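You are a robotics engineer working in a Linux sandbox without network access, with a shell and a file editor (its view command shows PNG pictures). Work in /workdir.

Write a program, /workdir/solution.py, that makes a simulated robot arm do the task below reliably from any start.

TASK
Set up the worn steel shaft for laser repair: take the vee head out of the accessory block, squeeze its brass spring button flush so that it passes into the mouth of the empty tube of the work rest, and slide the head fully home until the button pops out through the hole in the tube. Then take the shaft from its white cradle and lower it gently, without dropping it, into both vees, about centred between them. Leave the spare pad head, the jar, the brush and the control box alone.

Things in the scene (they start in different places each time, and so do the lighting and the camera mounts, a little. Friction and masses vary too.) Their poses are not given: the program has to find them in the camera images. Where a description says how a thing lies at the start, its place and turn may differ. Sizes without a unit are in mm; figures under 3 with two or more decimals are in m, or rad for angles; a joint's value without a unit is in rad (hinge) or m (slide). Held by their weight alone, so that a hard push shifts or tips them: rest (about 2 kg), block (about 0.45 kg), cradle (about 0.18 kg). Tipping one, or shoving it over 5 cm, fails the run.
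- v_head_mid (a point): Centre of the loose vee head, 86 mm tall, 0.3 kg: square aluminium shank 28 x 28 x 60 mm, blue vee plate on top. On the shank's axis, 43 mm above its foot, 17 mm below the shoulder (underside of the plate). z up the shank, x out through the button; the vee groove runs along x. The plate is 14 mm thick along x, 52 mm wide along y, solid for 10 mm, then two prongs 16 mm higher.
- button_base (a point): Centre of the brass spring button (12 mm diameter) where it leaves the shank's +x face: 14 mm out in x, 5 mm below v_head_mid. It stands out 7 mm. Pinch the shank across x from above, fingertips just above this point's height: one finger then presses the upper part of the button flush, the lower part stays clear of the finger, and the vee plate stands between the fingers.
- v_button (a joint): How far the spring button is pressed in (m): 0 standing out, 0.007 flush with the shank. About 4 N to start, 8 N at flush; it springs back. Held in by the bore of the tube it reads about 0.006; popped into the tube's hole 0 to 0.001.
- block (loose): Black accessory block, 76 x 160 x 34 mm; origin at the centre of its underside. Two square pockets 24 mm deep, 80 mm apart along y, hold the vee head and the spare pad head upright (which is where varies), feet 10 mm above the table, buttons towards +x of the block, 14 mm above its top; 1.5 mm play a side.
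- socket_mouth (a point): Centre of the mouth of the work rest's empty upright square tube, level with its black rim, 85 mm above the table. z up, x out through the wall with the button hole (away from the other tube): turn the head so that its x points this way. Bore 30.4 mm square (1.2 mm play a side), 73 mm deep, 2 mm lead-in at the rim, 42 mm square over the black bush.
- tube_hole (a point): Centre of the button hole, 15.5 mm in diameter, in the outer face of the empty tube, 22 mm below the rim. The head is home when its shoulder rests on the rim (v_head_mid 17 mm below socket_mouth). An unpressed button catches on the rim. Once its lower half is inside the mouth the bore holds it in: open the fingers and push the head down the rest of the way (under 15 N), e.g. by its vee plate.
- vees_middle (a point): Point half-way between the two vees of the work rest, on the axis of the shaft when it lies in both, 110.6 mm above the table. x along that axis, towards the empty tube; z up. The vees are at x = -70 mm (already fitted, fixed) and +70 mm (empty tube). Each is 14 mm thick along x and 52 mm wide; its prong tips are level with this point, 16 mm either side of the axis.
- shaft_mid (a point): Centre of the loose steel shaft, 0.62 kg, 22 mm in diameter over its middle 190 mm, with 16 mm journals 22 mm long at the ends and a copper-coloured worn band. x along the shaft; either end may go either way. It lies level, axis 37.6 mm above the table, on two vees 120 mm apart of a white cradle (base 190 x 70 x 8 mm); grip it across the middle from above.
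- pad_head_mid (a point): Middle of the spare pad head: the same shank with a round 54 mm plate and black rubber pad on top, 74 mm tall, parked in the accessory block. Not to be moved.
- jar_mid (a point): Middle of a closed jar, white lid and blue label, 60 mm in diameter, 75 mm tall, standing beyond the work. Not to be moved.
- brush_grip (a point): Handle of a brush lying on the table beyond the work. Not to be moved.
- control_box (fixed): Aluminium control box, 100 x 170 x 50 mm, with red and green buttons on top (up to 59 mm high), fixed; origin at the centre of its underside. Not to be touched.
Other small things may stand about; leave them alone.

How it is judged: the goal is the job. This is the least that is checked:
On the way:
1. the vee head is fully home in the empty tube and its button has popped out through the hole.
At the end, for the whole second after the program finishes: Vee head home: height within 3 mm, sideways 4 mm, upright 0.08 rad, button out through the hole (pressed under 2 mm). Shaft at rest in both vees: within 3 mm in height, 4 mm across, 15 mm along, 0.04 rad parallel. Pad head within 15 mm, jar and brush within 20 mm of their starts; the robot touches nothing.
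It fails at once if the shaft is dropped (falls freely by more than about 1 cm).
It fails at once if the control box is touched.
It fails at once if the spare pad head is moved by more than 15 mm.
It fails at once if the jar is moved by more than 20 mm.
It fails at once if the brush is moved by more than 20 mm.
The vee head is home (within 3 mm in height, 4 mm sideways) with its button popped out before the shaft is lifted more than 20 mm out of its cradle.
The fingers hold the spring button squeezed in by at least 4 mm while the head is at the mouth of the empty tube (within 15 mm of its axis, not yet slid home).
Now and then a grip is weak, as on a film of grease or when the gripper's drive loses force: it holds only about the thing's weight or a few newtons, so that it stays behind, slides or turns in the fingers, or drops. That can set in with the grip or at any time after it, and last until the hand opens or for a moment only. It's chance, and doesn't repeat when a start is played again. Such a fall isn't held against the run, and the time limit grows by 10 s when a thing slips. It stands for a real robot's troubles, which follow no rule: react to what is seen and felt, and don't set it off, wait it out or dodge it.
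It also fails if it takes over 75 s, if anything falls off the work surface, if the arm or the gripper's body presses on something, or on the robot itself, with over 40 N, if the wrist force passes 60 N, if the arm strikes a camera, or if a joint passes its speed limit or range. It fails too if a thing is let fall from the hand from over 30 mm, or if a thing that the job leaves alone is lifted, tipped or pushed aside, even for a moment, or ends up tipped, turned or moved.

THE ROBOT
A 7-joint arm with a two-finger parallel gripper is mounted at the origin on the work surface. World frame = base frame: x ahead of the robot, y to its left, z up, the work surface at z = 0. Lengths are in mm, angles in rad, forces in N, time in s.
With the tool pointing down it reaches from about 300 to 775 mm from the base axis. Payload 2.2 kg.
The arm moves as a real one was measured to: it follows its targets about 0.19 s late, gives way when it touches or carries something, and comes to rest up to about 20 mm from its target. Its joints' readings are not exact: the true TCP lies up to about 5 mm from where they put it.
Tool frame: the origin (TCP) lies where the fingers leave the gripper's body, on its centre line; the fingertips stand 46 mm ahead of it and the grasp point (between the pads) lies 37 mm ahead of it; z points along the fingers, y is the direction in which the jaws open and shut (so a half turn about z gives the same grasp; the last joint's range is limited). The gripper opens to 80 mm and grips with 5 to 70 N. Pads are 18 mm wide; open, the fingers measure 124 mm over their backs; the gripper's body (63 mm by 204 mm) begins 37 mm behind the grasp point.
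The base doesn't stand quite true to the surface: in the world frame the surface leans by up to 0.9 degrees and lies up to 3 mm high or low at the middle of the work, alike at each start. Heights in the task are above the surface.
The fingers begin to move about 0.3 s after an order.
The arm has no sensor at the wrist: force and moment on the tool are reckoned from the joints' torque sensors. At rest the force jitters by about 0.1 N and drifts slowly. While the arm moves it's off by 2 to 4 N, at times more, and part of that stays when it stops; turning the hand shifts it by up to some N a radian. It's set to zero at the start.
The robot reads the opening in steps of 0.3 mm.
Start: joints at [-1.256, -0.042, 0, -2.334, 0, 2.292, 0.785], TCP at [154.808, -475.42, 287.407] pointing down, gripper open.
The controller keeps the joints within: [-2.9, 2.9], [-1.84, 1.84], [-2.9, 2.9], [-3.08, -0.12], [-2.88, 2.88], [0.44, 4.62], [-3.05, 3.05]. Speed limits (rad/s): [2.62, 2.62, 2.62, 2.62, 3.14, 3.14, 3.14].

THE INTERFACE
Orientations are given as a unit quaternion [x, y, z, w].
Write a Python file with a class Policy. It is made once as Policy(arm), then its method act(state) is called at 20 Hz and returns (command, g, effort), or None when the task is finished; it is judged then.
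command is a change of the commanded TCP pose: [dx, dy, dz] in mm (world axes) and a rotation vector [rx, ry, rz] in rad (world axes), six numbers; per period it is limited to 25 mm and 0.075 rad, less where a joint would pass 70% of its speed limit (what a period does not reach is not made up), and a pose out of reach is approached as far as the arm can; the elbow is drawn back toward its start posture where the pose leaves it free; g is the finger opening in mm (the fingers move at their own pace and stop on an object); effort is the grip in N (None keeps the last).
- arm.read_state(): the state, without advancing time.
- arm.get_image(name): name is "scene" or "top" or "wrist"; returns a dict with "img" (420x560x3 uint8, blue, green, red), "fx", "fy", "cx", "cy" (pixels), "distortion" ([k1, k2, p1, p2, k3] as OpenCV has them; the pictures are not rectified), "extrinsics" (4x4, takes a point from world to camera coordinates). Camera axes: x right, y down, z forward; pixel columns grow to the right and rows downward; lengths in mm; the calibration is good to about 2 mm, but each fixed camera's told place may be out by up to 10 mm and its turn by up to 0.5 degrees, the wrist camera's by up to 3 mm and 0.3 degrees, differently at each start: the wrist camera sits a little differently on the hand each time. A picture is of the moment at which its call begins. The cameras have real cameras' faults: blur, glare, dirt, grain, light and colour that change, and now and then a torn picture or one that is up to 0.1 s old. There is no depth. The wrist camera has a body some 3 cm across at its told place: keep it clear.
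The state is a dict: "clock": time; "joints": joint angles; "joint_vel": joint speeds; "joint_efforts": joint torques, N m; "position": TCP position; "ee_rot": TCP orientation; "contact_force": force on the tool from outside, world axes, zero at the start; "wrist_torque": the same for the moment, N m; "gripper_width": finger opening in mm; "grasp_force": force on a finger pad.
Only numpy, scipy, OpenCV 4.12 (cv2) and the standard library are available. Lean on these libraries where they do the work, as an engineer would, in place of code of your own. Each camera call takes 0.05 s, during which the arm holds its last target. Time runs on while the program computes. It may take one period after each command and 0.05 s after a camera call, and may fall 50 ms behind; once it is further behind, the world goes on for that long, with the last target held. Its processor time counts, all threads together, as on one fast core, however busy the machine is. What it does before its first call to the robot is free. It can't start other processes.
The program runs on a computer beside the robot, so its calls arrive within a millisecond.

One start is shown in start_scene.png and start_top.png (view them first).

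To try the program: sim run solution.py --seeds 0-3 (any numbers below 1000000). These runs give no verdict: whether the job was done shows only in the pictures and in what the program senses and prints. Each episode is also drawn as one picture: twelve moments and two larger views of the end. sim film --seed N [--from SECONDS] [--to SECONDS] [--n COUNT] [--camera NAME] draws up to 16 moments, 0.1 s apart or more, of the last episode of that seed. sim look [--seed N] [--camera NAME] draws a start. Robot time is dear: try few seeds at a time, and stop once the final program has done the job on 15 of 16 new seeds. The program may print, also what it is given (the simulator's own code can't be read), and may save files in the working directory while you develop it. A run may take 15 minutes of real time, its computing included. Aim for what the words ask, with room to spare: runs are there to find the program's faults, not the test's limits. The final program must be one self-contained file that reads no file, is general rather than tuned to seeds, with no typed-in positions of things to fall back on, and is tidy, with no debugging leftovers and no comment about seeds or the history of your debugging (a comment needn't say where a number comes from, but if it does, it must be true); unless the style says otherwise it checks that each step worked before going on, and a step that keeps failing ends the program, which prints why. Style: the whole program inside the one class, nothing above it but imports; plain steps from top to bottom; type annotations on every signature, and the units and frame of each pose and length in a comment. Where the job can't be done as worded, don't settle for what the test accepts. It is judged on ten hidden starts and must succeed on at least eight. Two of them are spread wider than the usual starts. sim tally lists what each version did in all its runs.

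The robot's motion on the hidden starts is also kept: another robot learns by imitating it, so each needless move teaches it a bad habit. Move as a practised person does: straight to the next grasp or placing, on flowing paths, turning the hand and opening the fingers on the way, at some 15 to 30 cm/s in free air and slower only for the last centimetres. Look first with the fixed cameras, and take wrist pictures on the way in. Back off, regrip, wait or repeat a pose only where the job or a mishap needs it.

View /workdir/start_scene.png

View /workdir/start_top.png

```bash
cd /workdir; ls -la; sim --help; sim run --help; sim look --help; sim film --help; nproc; python3 -c "import cv2,scipy,numpy,sys;print(cv2.__version__,scipy.__version__,numpy.__version__,sys.version)"; pip list 2>/dev/null
```

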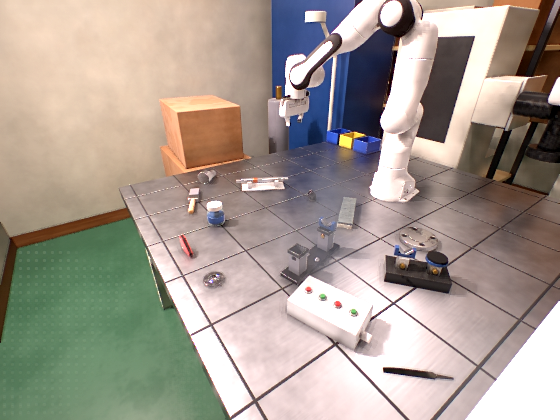

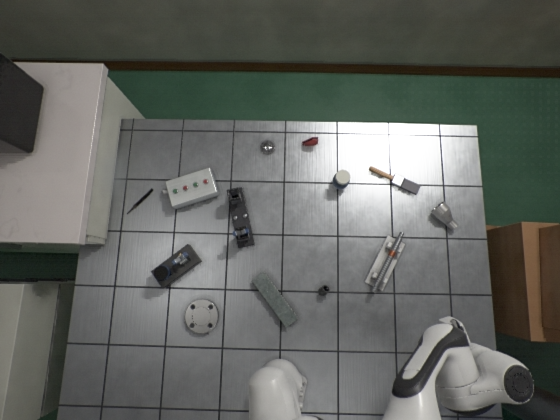

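```text
total 568
drwxr-xr-x  3 agent agent   4096 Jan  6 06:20 .
drwxr-xr-x 23 root  root    4096 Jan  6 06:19 ..
drwxr-xr-x  2 agent agent   4096 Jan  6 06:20 pics
-rw-r--r--  1 agent agent 310652 Jan  1  1970 start_scene.png
-rw-r--r--  1 agent agent 254577 Jan  1  1970 start_top.png
usage: sim [-h] {run,look,film,tally} ...

positional arguments:
  {run,look,film,tally}

options:
  -h, --help            show this help message and exit
usage: sim run [-h] [--seeds SEEDS] [--film] program

positional arguments:
  program

options:
  -h, --help     show this help message and exit
  --seeds SEEDS
  --film
usage: sim look [-h] [--seed SEED] [--camera CAMERA]

options:
  -h, --help       show this help message and exit
  --seed SEED
  --camera CAMERA
usage: sim film [-h] [--seed SEED] [--from START] [--to STOP] [--n N]
                [--camera CAMERA]

options:
  -h, --help       show this help message and exit
  --seed SEED
  --from START
  --to STOP
  --n N
  --camera CAMERA
4
4.12.0 1.16.1 2.3.5 3.13.15 (main, Aug  5 2026, 12:25:43) [GCC 15.3.0]
```

```bash
cd /workdir; mkdir -p dev data; cat > dev/grab.py <<'E'
import numpy as np, cv2, pickle, time, os
class Policy:
    def __init__(s, arm):
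        s.arm=arm
    def act(s, st):
        d={n:s.arm.get_image(n) for n in ("scene","top","wrist")}
        d['top2']=s.arm.get_image('top'); d['scene2']=s.arm.get_image('scene')
        d['state']=st
        k=len([f for f in os.listdir('/workdir/data') if f.startswith('start')])
        pickle.dump(d,open(f'/workdir/data/start_{k}.pkl','wb'))
        if k==0:
            print(st)
            for n in ("scene","top","wrist"): print(n,{a:b for a,b in d[n].items() if a!='img'})
        return None
E
time sim run dev/grab.py --seeds 0; ls data pics; sim look --seed 1; sim tally
```

```text
seed 0: ran (1.55 s)
  peaks (forces smoothed over 0.04 s; joint_speed as a share of its limit): {'wrist_N': 0.05, 'joint_speed': 0.0}
  printed:
    {'clock': 0.0, 'joints': array([-1.25610891e+00, -3.85966565e-02,  1.16715837e-04, -2.33495226e+00,
           -3.71338354e-08,  2.29254277e+00,  7.85416493e-01]), 'joint_vel': array([-0.00107921, -0.00015363, -0.0005463 , -0.00022264,  0.00075773,
            0.00105042,  0.00013265]), 'joint_efforts': array([-6.91954004e-02, -2.73828966e+01, -2.71560639e-02,  2.10522406e+01,
            4.62153380e-01,  2.40068392e+00,  5.52396570e-02]), 'position': array([ 154.69389583, -475.05710332,  285.52969324]), 'ee_rot': array([ 0.80919926, -0.58753121, -0.00154403, -0.00111822]), 'contact_force': array([0., 0., 0.]), 'wrist_torque': array([-0.00266473, -0.00172365, -0.00400818]), 'grasp_force': 0.0, 'gripper_width': 80.47800000000001}
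    scene {'fx': 288.3222222222222, 'fy': 288.3222222222222, 'cx': 279.5, 'cy': 209.5, 'distortion': array([-0.0091,  0.0116,  0.    ,  0.    ,  0.    ]), 'extrinsics': array([[-8.24672634e-01,  5.65579314e-01,  5.92339680e-03,
             4.57235869e+02],
           [ 2.99054176e-01,  4.44892860e-01, -8.44178265e-01,
            -9.22519243e+01],
           [-4.80085041e-01, -6.94399297e-01, -5.36029822e-01,
             1.23686366e+03],
           [ 0.00000000e+00,  0.00000000e+00,  0.00000000e+00,
             1.00000000e+00]])}
    top {'fx': 342.97375, 'fy': 342.57124999999996, 'cx': 283.70875, 'cy': 212.5975, 'distortion': array([-5.293e-02,  5.821e-02,  7.000e-05,  2.400e-04, -1.911e-02]), 'extrinsics': array([[-1.01434416e-02, -9.99922650e-01,  7.19759663e-03,
            -1.25758049e+01],
           [-9.81223167e-01,  8.56676989e-03, -1.92685515e-01,
             5.79171664e+02],
           [ 1.92608951e-01, -9.01694282e-03, -9.81234165e-01,
             1.12473256e+03],
           [ 0.00000000e+00,  0.00000000e+00,  0.00000000e+00,
             1.00000000e+00]])}
    wrist {'fx': 340.2, 'fy': 339.885, 'cx': 280.33125, 'cy': 211.2325, 'distortion': array([-0.05332,  0.06138, -0.0001 ,  0.00027, -0.02009]), 'extrinsics': array([[-9.50678644e-01, -3.10176358e-01,  8.62284522e-04,
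             1.63113424e+01],
           [-2.94179625e-01,  9.02523571e-01,  3.14498890e-01,
             4.34625690e+02],
           [-9.83283524e-02,  2.98733712e-01, -9.49257449e-01,
             4.93228734e+02],
           [ 0.00000000e+00,  0.00000000e+00,  0.00000000e+00,
             1.00000000e+00]])}
1 run
data:
start_0.pkl

pics:
picture: /workdir/pics/look_1.png
version 1, dev/grab.py: 1 runs, on seeds 0; peak wrist force 0 N, highest fall 0 mm, largest shift of a thing to be left alone 0 mm
The program as it stands hasn't run.

real	0m8.550s
user	0m0.054s
sys	0m0.000s
```

```bash
cd /workdir; time sim run dev/grab.py --seeds 1-15 | grep -v peaks; cat > dev/mont.py <<'E'
import pickle,cv2,numpy as np
D=[pickle.load(open(f'data/start_{k}.pkl','rb')) for k in range(16)]
for nm in ('top','scene'):
  for h in range(2):
    ims=[cv2.resize(d[nm]['img'][100:380,80:520] if nm=='top' else d[nm]['img'][130:410,100:540],None,fx=1.5,fy=1.5,interpolation=cv2.INTER_CUBIC) for d in D[h*8:h*8+8]]
    ims.append(ims[0]*0)
    cv2.imwrite(f'pics/m_{nm}{h}.png',np.vstack([np.hstack(ims[i*3:i*3+3]) for i in range(3)]))
d=D[0]
cv2.imwrite('pics/z.png',np.vstack([cv2.resize(d['top']['img'][150:340,130:440],None,fx=4,fy=4,interpolation=cv2.INTER_CUBIC),cv2.resize(d['scene']['img'][160:350,170:480],None,fx=4,fy=4,interpolation=cv2.INTER_CUBIC)]))
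cv2.imwrite('pics/w.png',d['wrist']['img'])
for d in D:
    print([np.round(np.linalg.inv(d[n]['extrinsics'])[:3,3]) for n in ('scene','top','wrist')])
E
python3 dev/mont.py
```

View /workdir/pics/z.png

View /workdir/pics/m_top0.png

View /workdir/pics/m_scene0.png

View /workdir/pics/w.png

```text
seed 1: ran (1.55 s)
seed 2: ran (1.55 s)
seed 3: ran (1.55 s)
seed 4: ran (1.55 s)
seed 5: ran (1.55 s)
seed 6: ran (1.55 s)
seed 7: ran (1.55 s)
seed 8: ran (1.55 s)
seed 9: ran (1.55 s)
seed 10: ran (1.55 s)
seed 11: ran (1.55 s)
seed 12: ran (1.55 s)
seed 13: ran (1.55 s)
seed 14: ran (1.55 s)
seed 15: ran (1.55 s)
15 run
[array([998., 641., 582.]), array([ 352.,   -7., 1215.]), array([ 192., -535.,  331.])]
[array([1003.,  621.,  540.]), array([ 329.,    5., 1233.]), array([ 192., -535.,  331.])]
[array([1017.,  636.,  566.]), array([ 357.,    3., 1243.]), array([ 192., -535.,  331.])]
[array([1014.,  660.,  569.]), array([ 331.,   -9., 1235.]), array([ 192., -535.,  331.])]
[array([1017.,  651.,  564.]), array([ 344.,   20., 1243.]), array([ 192., -535.,  331.])]
[array([1007.,  632.,  567.]), array([ 341.,   15., 1224.]), array([ 192., -535.,  331.])]
[array([1034.,  643.,  540.]), array([ 363.,   10., 1232.]), array([ 192., -535.,  331.])]
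[array([1001.,  639.,  574.]), array([ 366.,  -10., 1229.]), array([ 192., -535.,  331.])]
[array([992., 627., 541.]), array([ 325.,   -7., 1218.]), array([ 192., -535.,  332.])]
[array([1004.,  650.,  553.]), array([ 344.,    5., 1240.]), array([ 192., -535.,  331.])]
[array([1002.,  650.,  565.]), array([ 368.,   -9., 1244.]), array([ 192., -535.,  331.])]
[array([993., 659., 564.]), array([ 336.,   -5., 1245.]), array([ 192., -535.,  331.])]
[array([1004.,  650.,  574.]), array([ 349.,   11., 1227.]), array([ 192., -535.,  331.])]
[array([1021.,  645.,  570.]), array([ 365.,    2., 1243.]), array([ 192., -535.,  331.])]
[array([999., 617., 550.]), array([ 341.,    7., 1241.]), array([ 192., -535.,  332.])]
[array([1016.,  634.,  559.]), array([ 362.,    7., 1233.]), array([ 192., -535.,  331.])]

real	0m43.422s
user	0m0.039s
sys	0m0.017s
```

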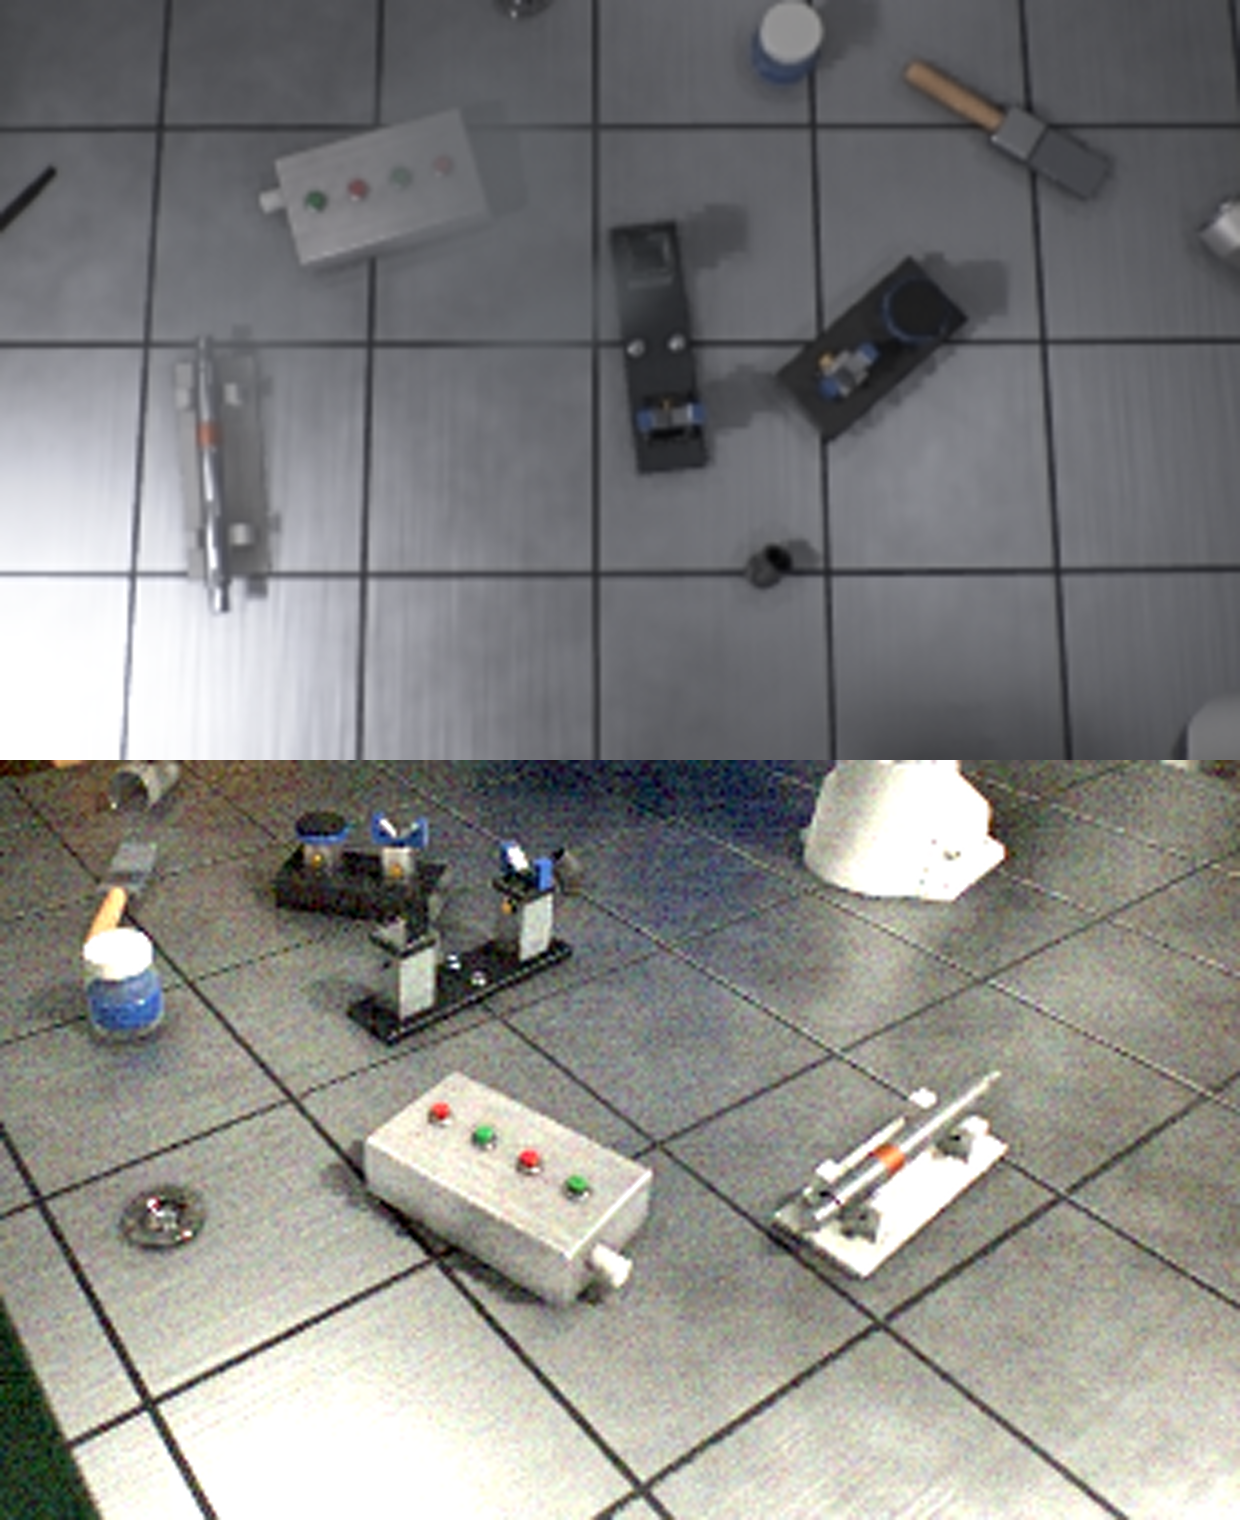

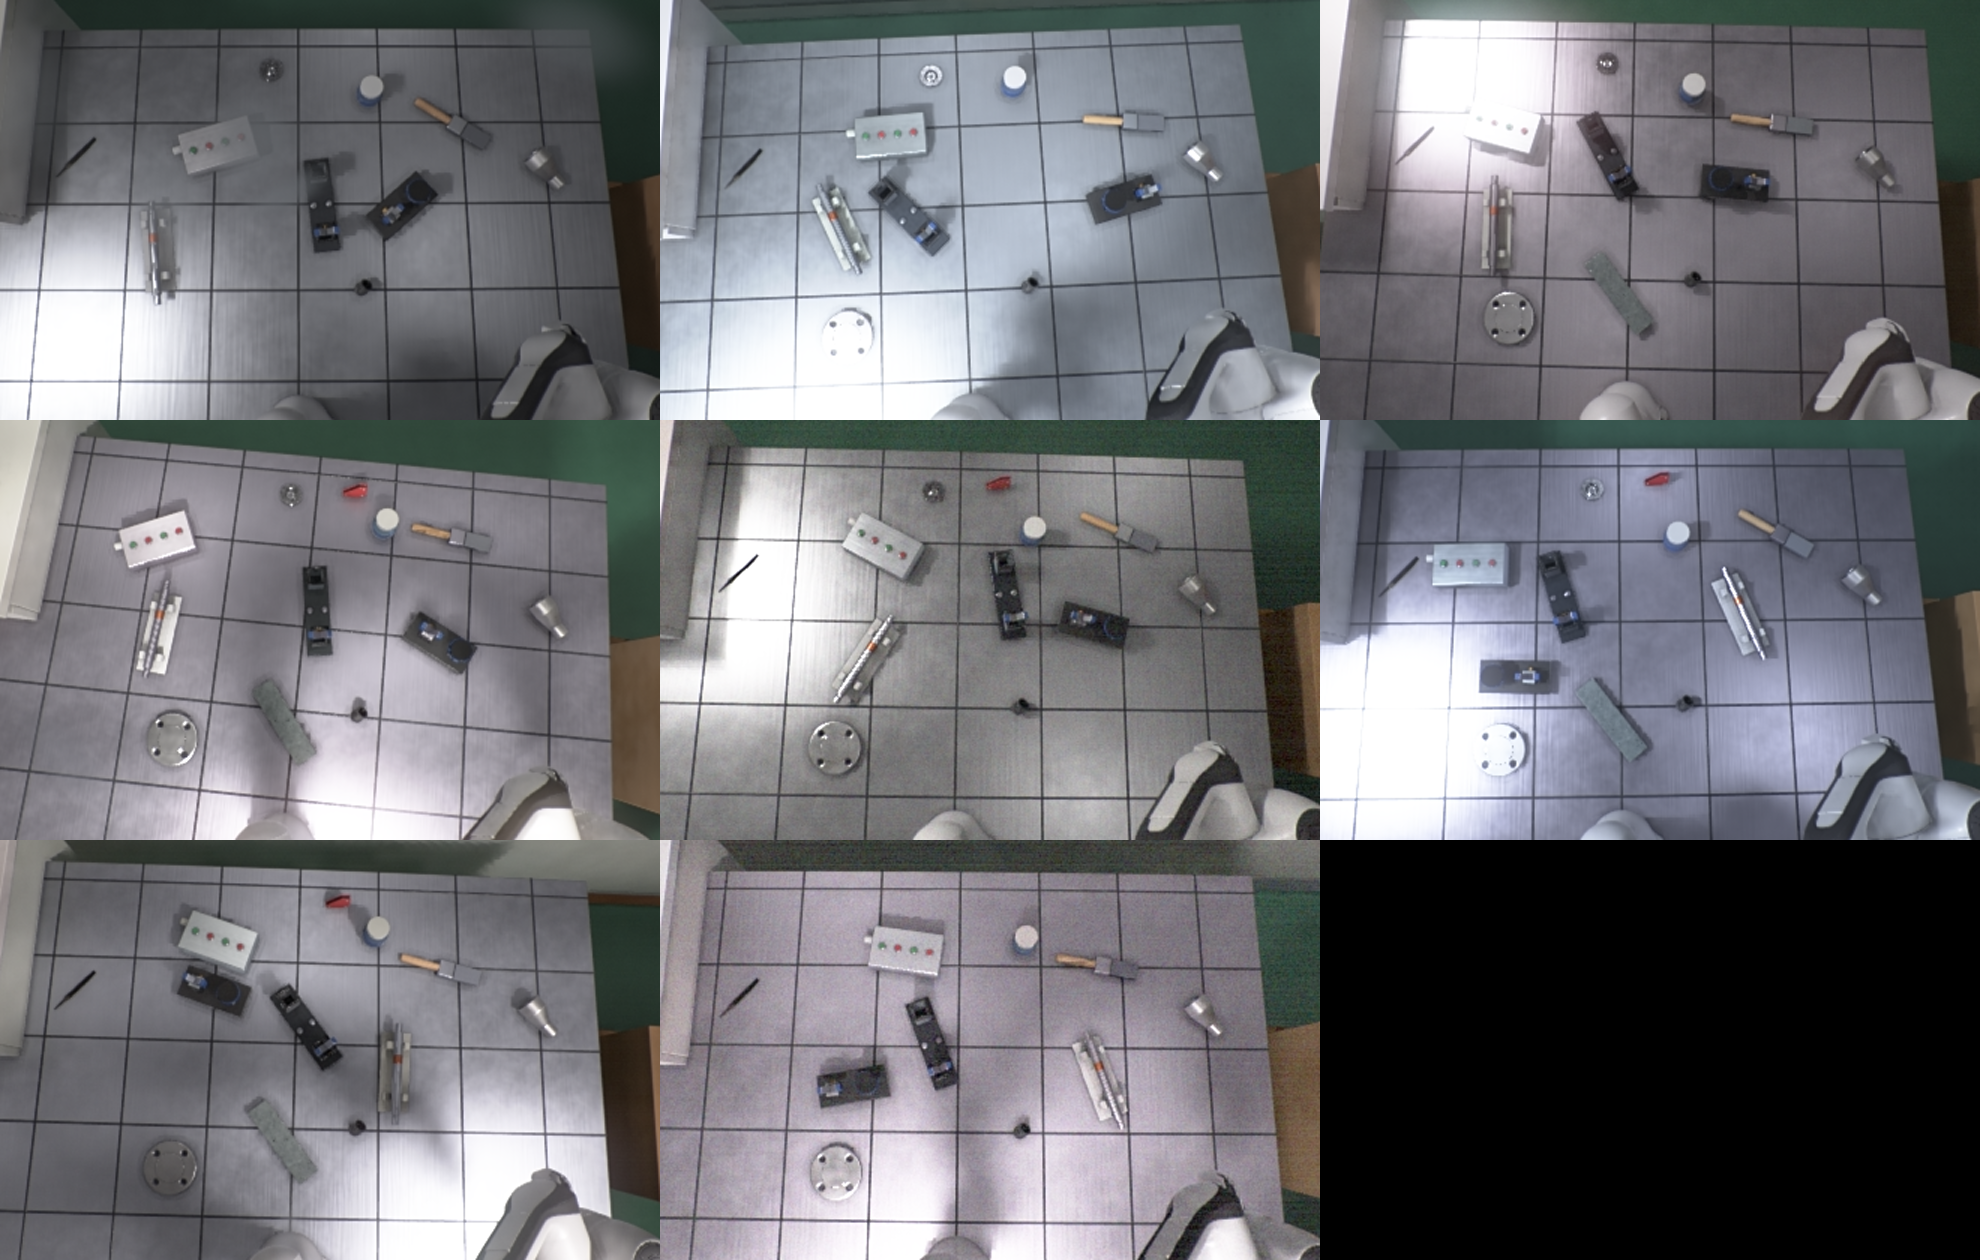

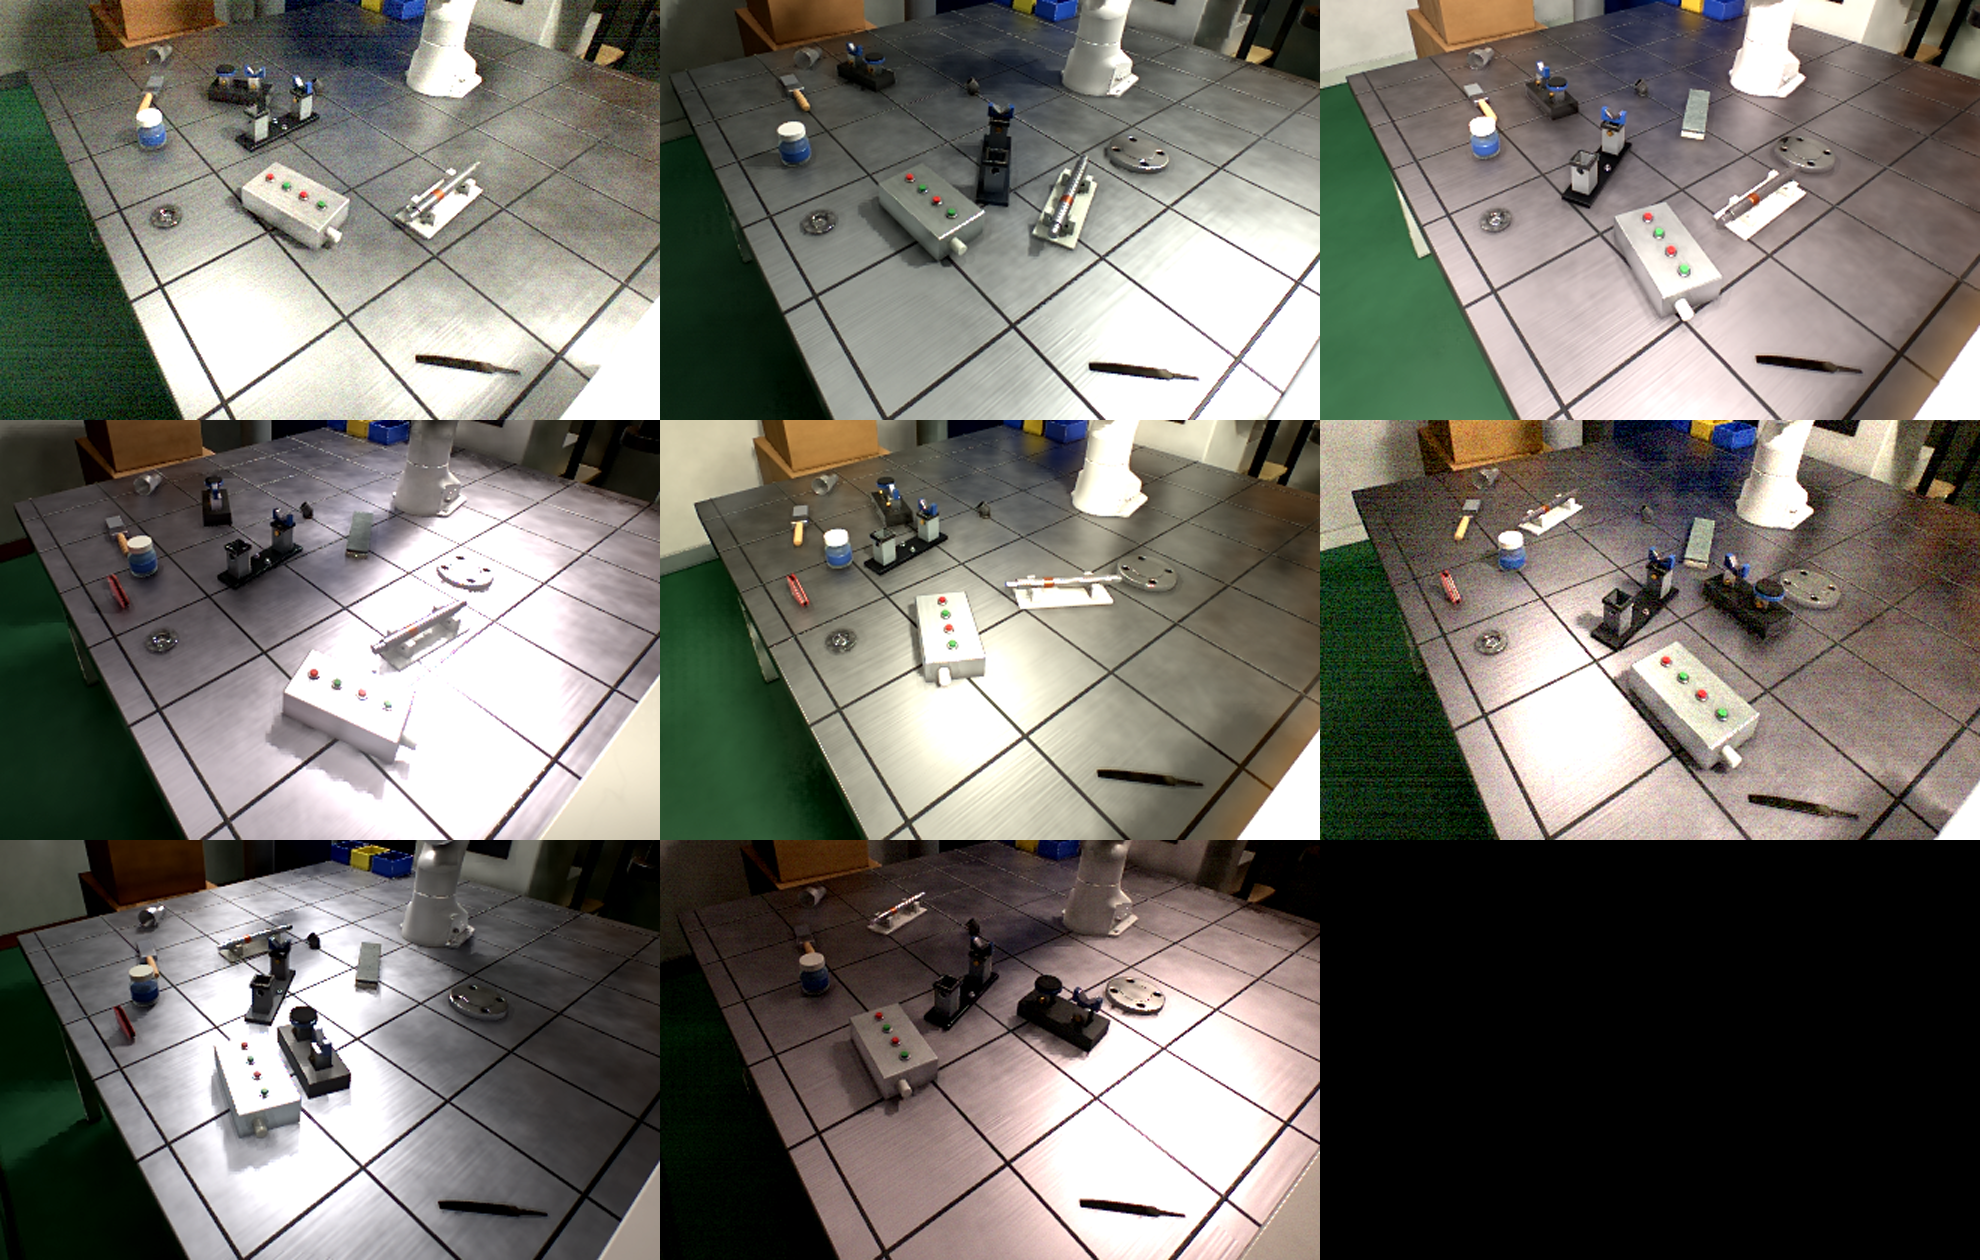

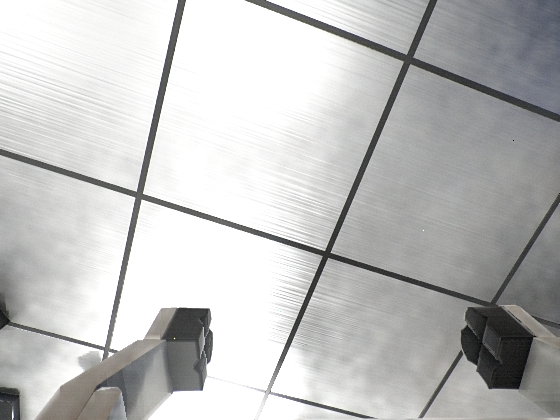

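View /workdir/pics/m_top1.png

```bash
cd /workdir; cat > dev/a.py <<'E'
import pickle,cv2,numpy as np
from scipy.spatial.transform import Rotation as R
np.set_printoptions(precision=3,suppress=True,linewidth=150)
D=[pickle.load(open(f'data/start_{k}.pkl','rb')) for k in range(16)]
for d in D[:3]:
    s=d['state'];T=np.eye(4);T[:3,:3]=R.from_quat(s['ee_rot']).as_matrix();T[:3,3]=s['position']
    print(T);print(np.linalg.inv(T)@np.linalg.inv(d['wrist']['extrinsics']))
ims=[d['wrist']['img'] for d in D[:12]]
cv2.imwrite('pics/w.png',np.vstack([np.hstack(ims[i*3:i*3+3]) for i in range(4)]))
E
python3 dev/a.py
```

View /workdir/pics/w.png

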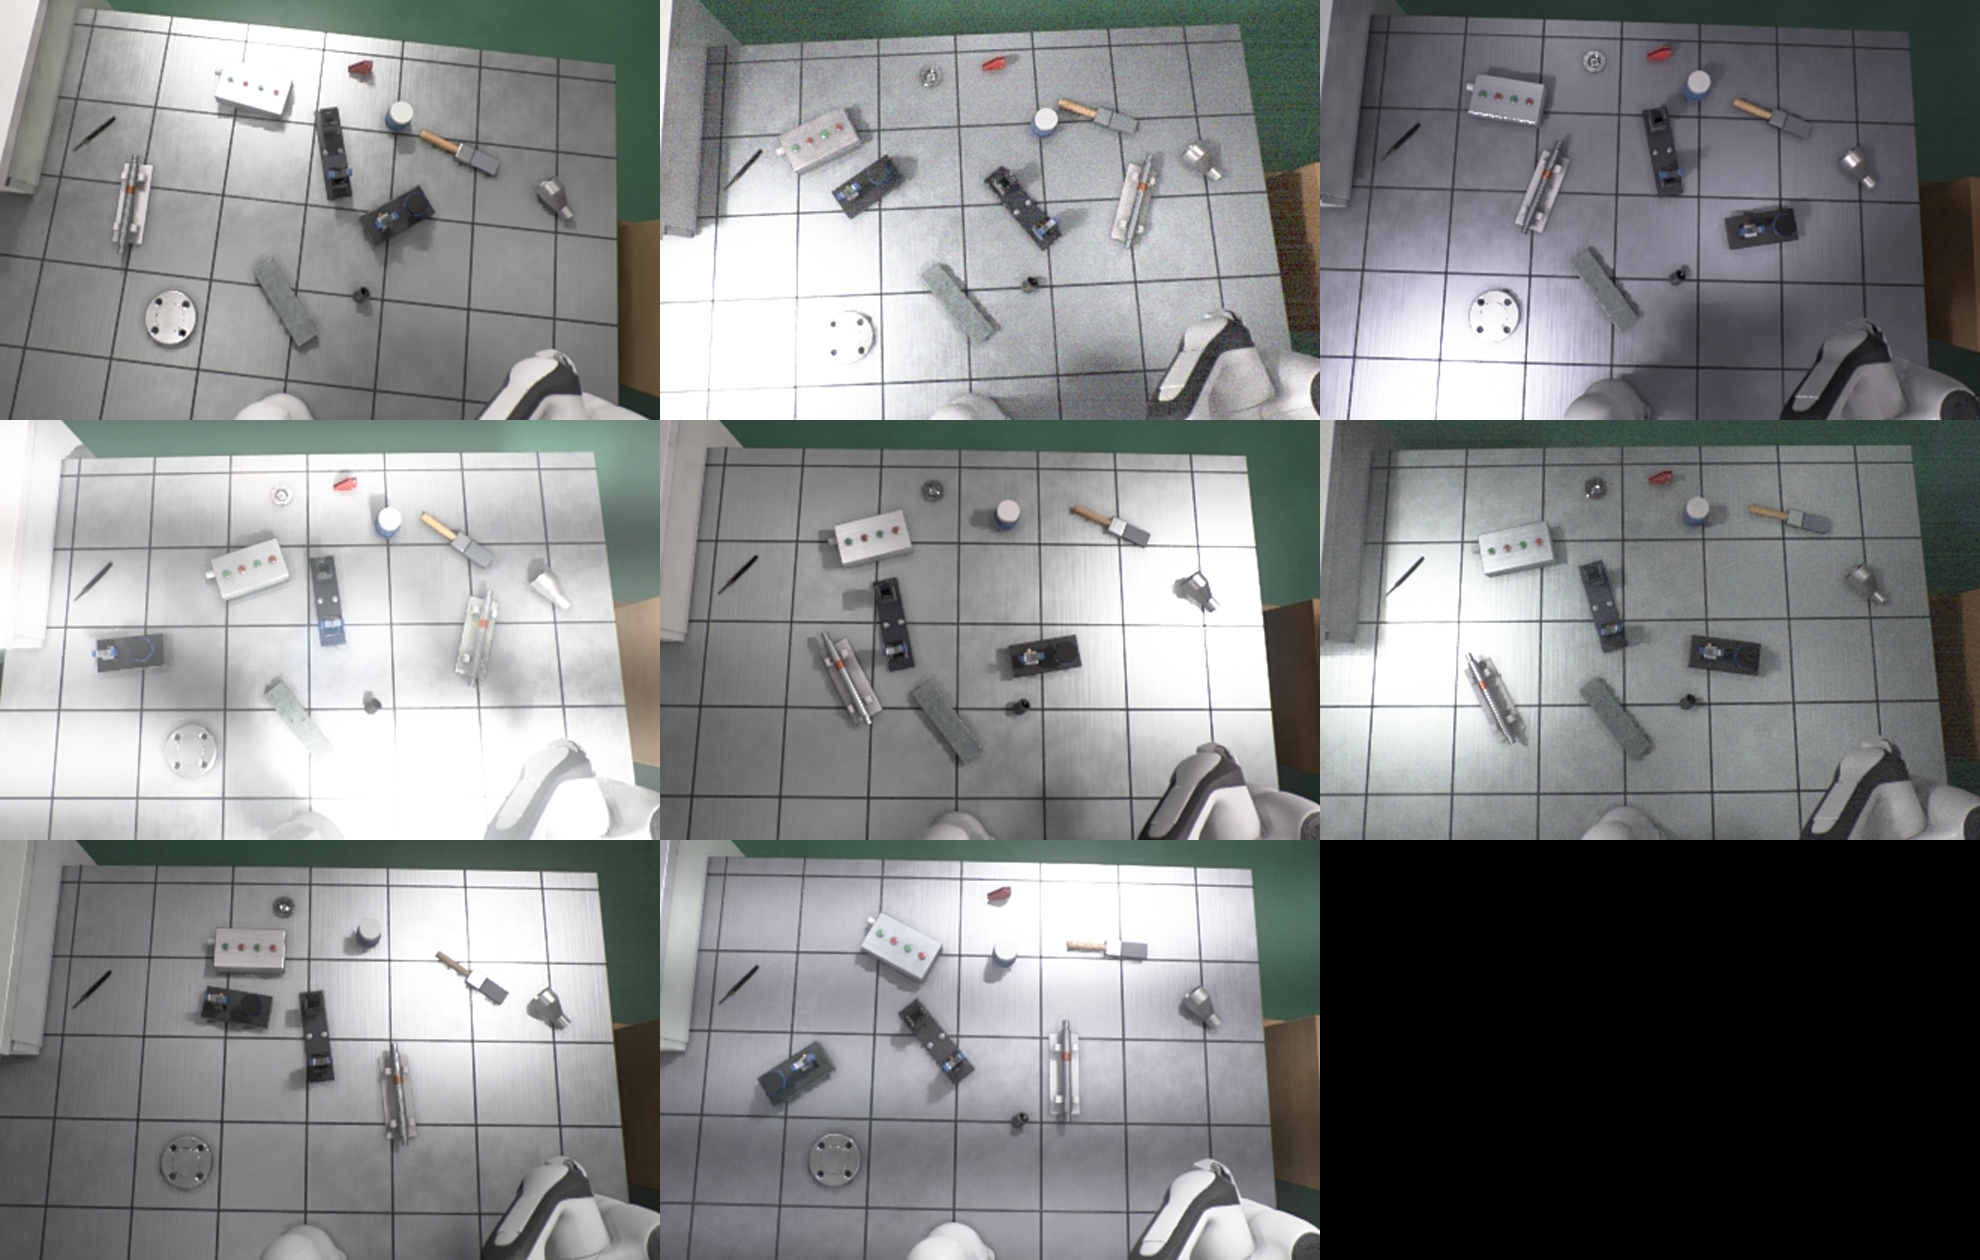

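```text
[[   0.31    -0.951   -0.001  154.694]
 [  -0.951   -0.31     0.004 -475.057]
 [  -0.004    0.      -1.     285.53 ]
 [   0.       0.       0.       1.   ]]
[[  0.001  -0.95   -0.311  67.897]
 [  1.      0.      0.001 -16.925]
 [ -0.001  -0.311   0.95  -46.227]
 [  0.      0.      0.      1.   ]]
[[   0.31    -0.951   -0.001  154.692]
 [  -0.951   -0.31     0.004 -475.058]
 [  -0.004    0.      -1.     285.523]
 [   0.       0.       0.       1.   ]]
[[  0.001  -0.95   -0.311  67.897]
 [  1.      0.      0.001 -16.925]
 [ -0.001  -0.311   0.95  -46.234]
 [  0.      0.      0.      1.   ]]
[[   0.31    -0.951   -0.001  154.694]
 [  -0.951   -0.31     0.004 -475.06 ]
 [  -0.004   -0.      -1.     285.527]
 [   0.       0.       0.       1.   ]]
[[  0.001  -0.95   -0.311  67.894]
 [  1.      0.      0.001 -16.928]
 [ -0.001  -0.311   0.95  -46.23 ]
 [  0.      0.      0.      1.   ]]
```

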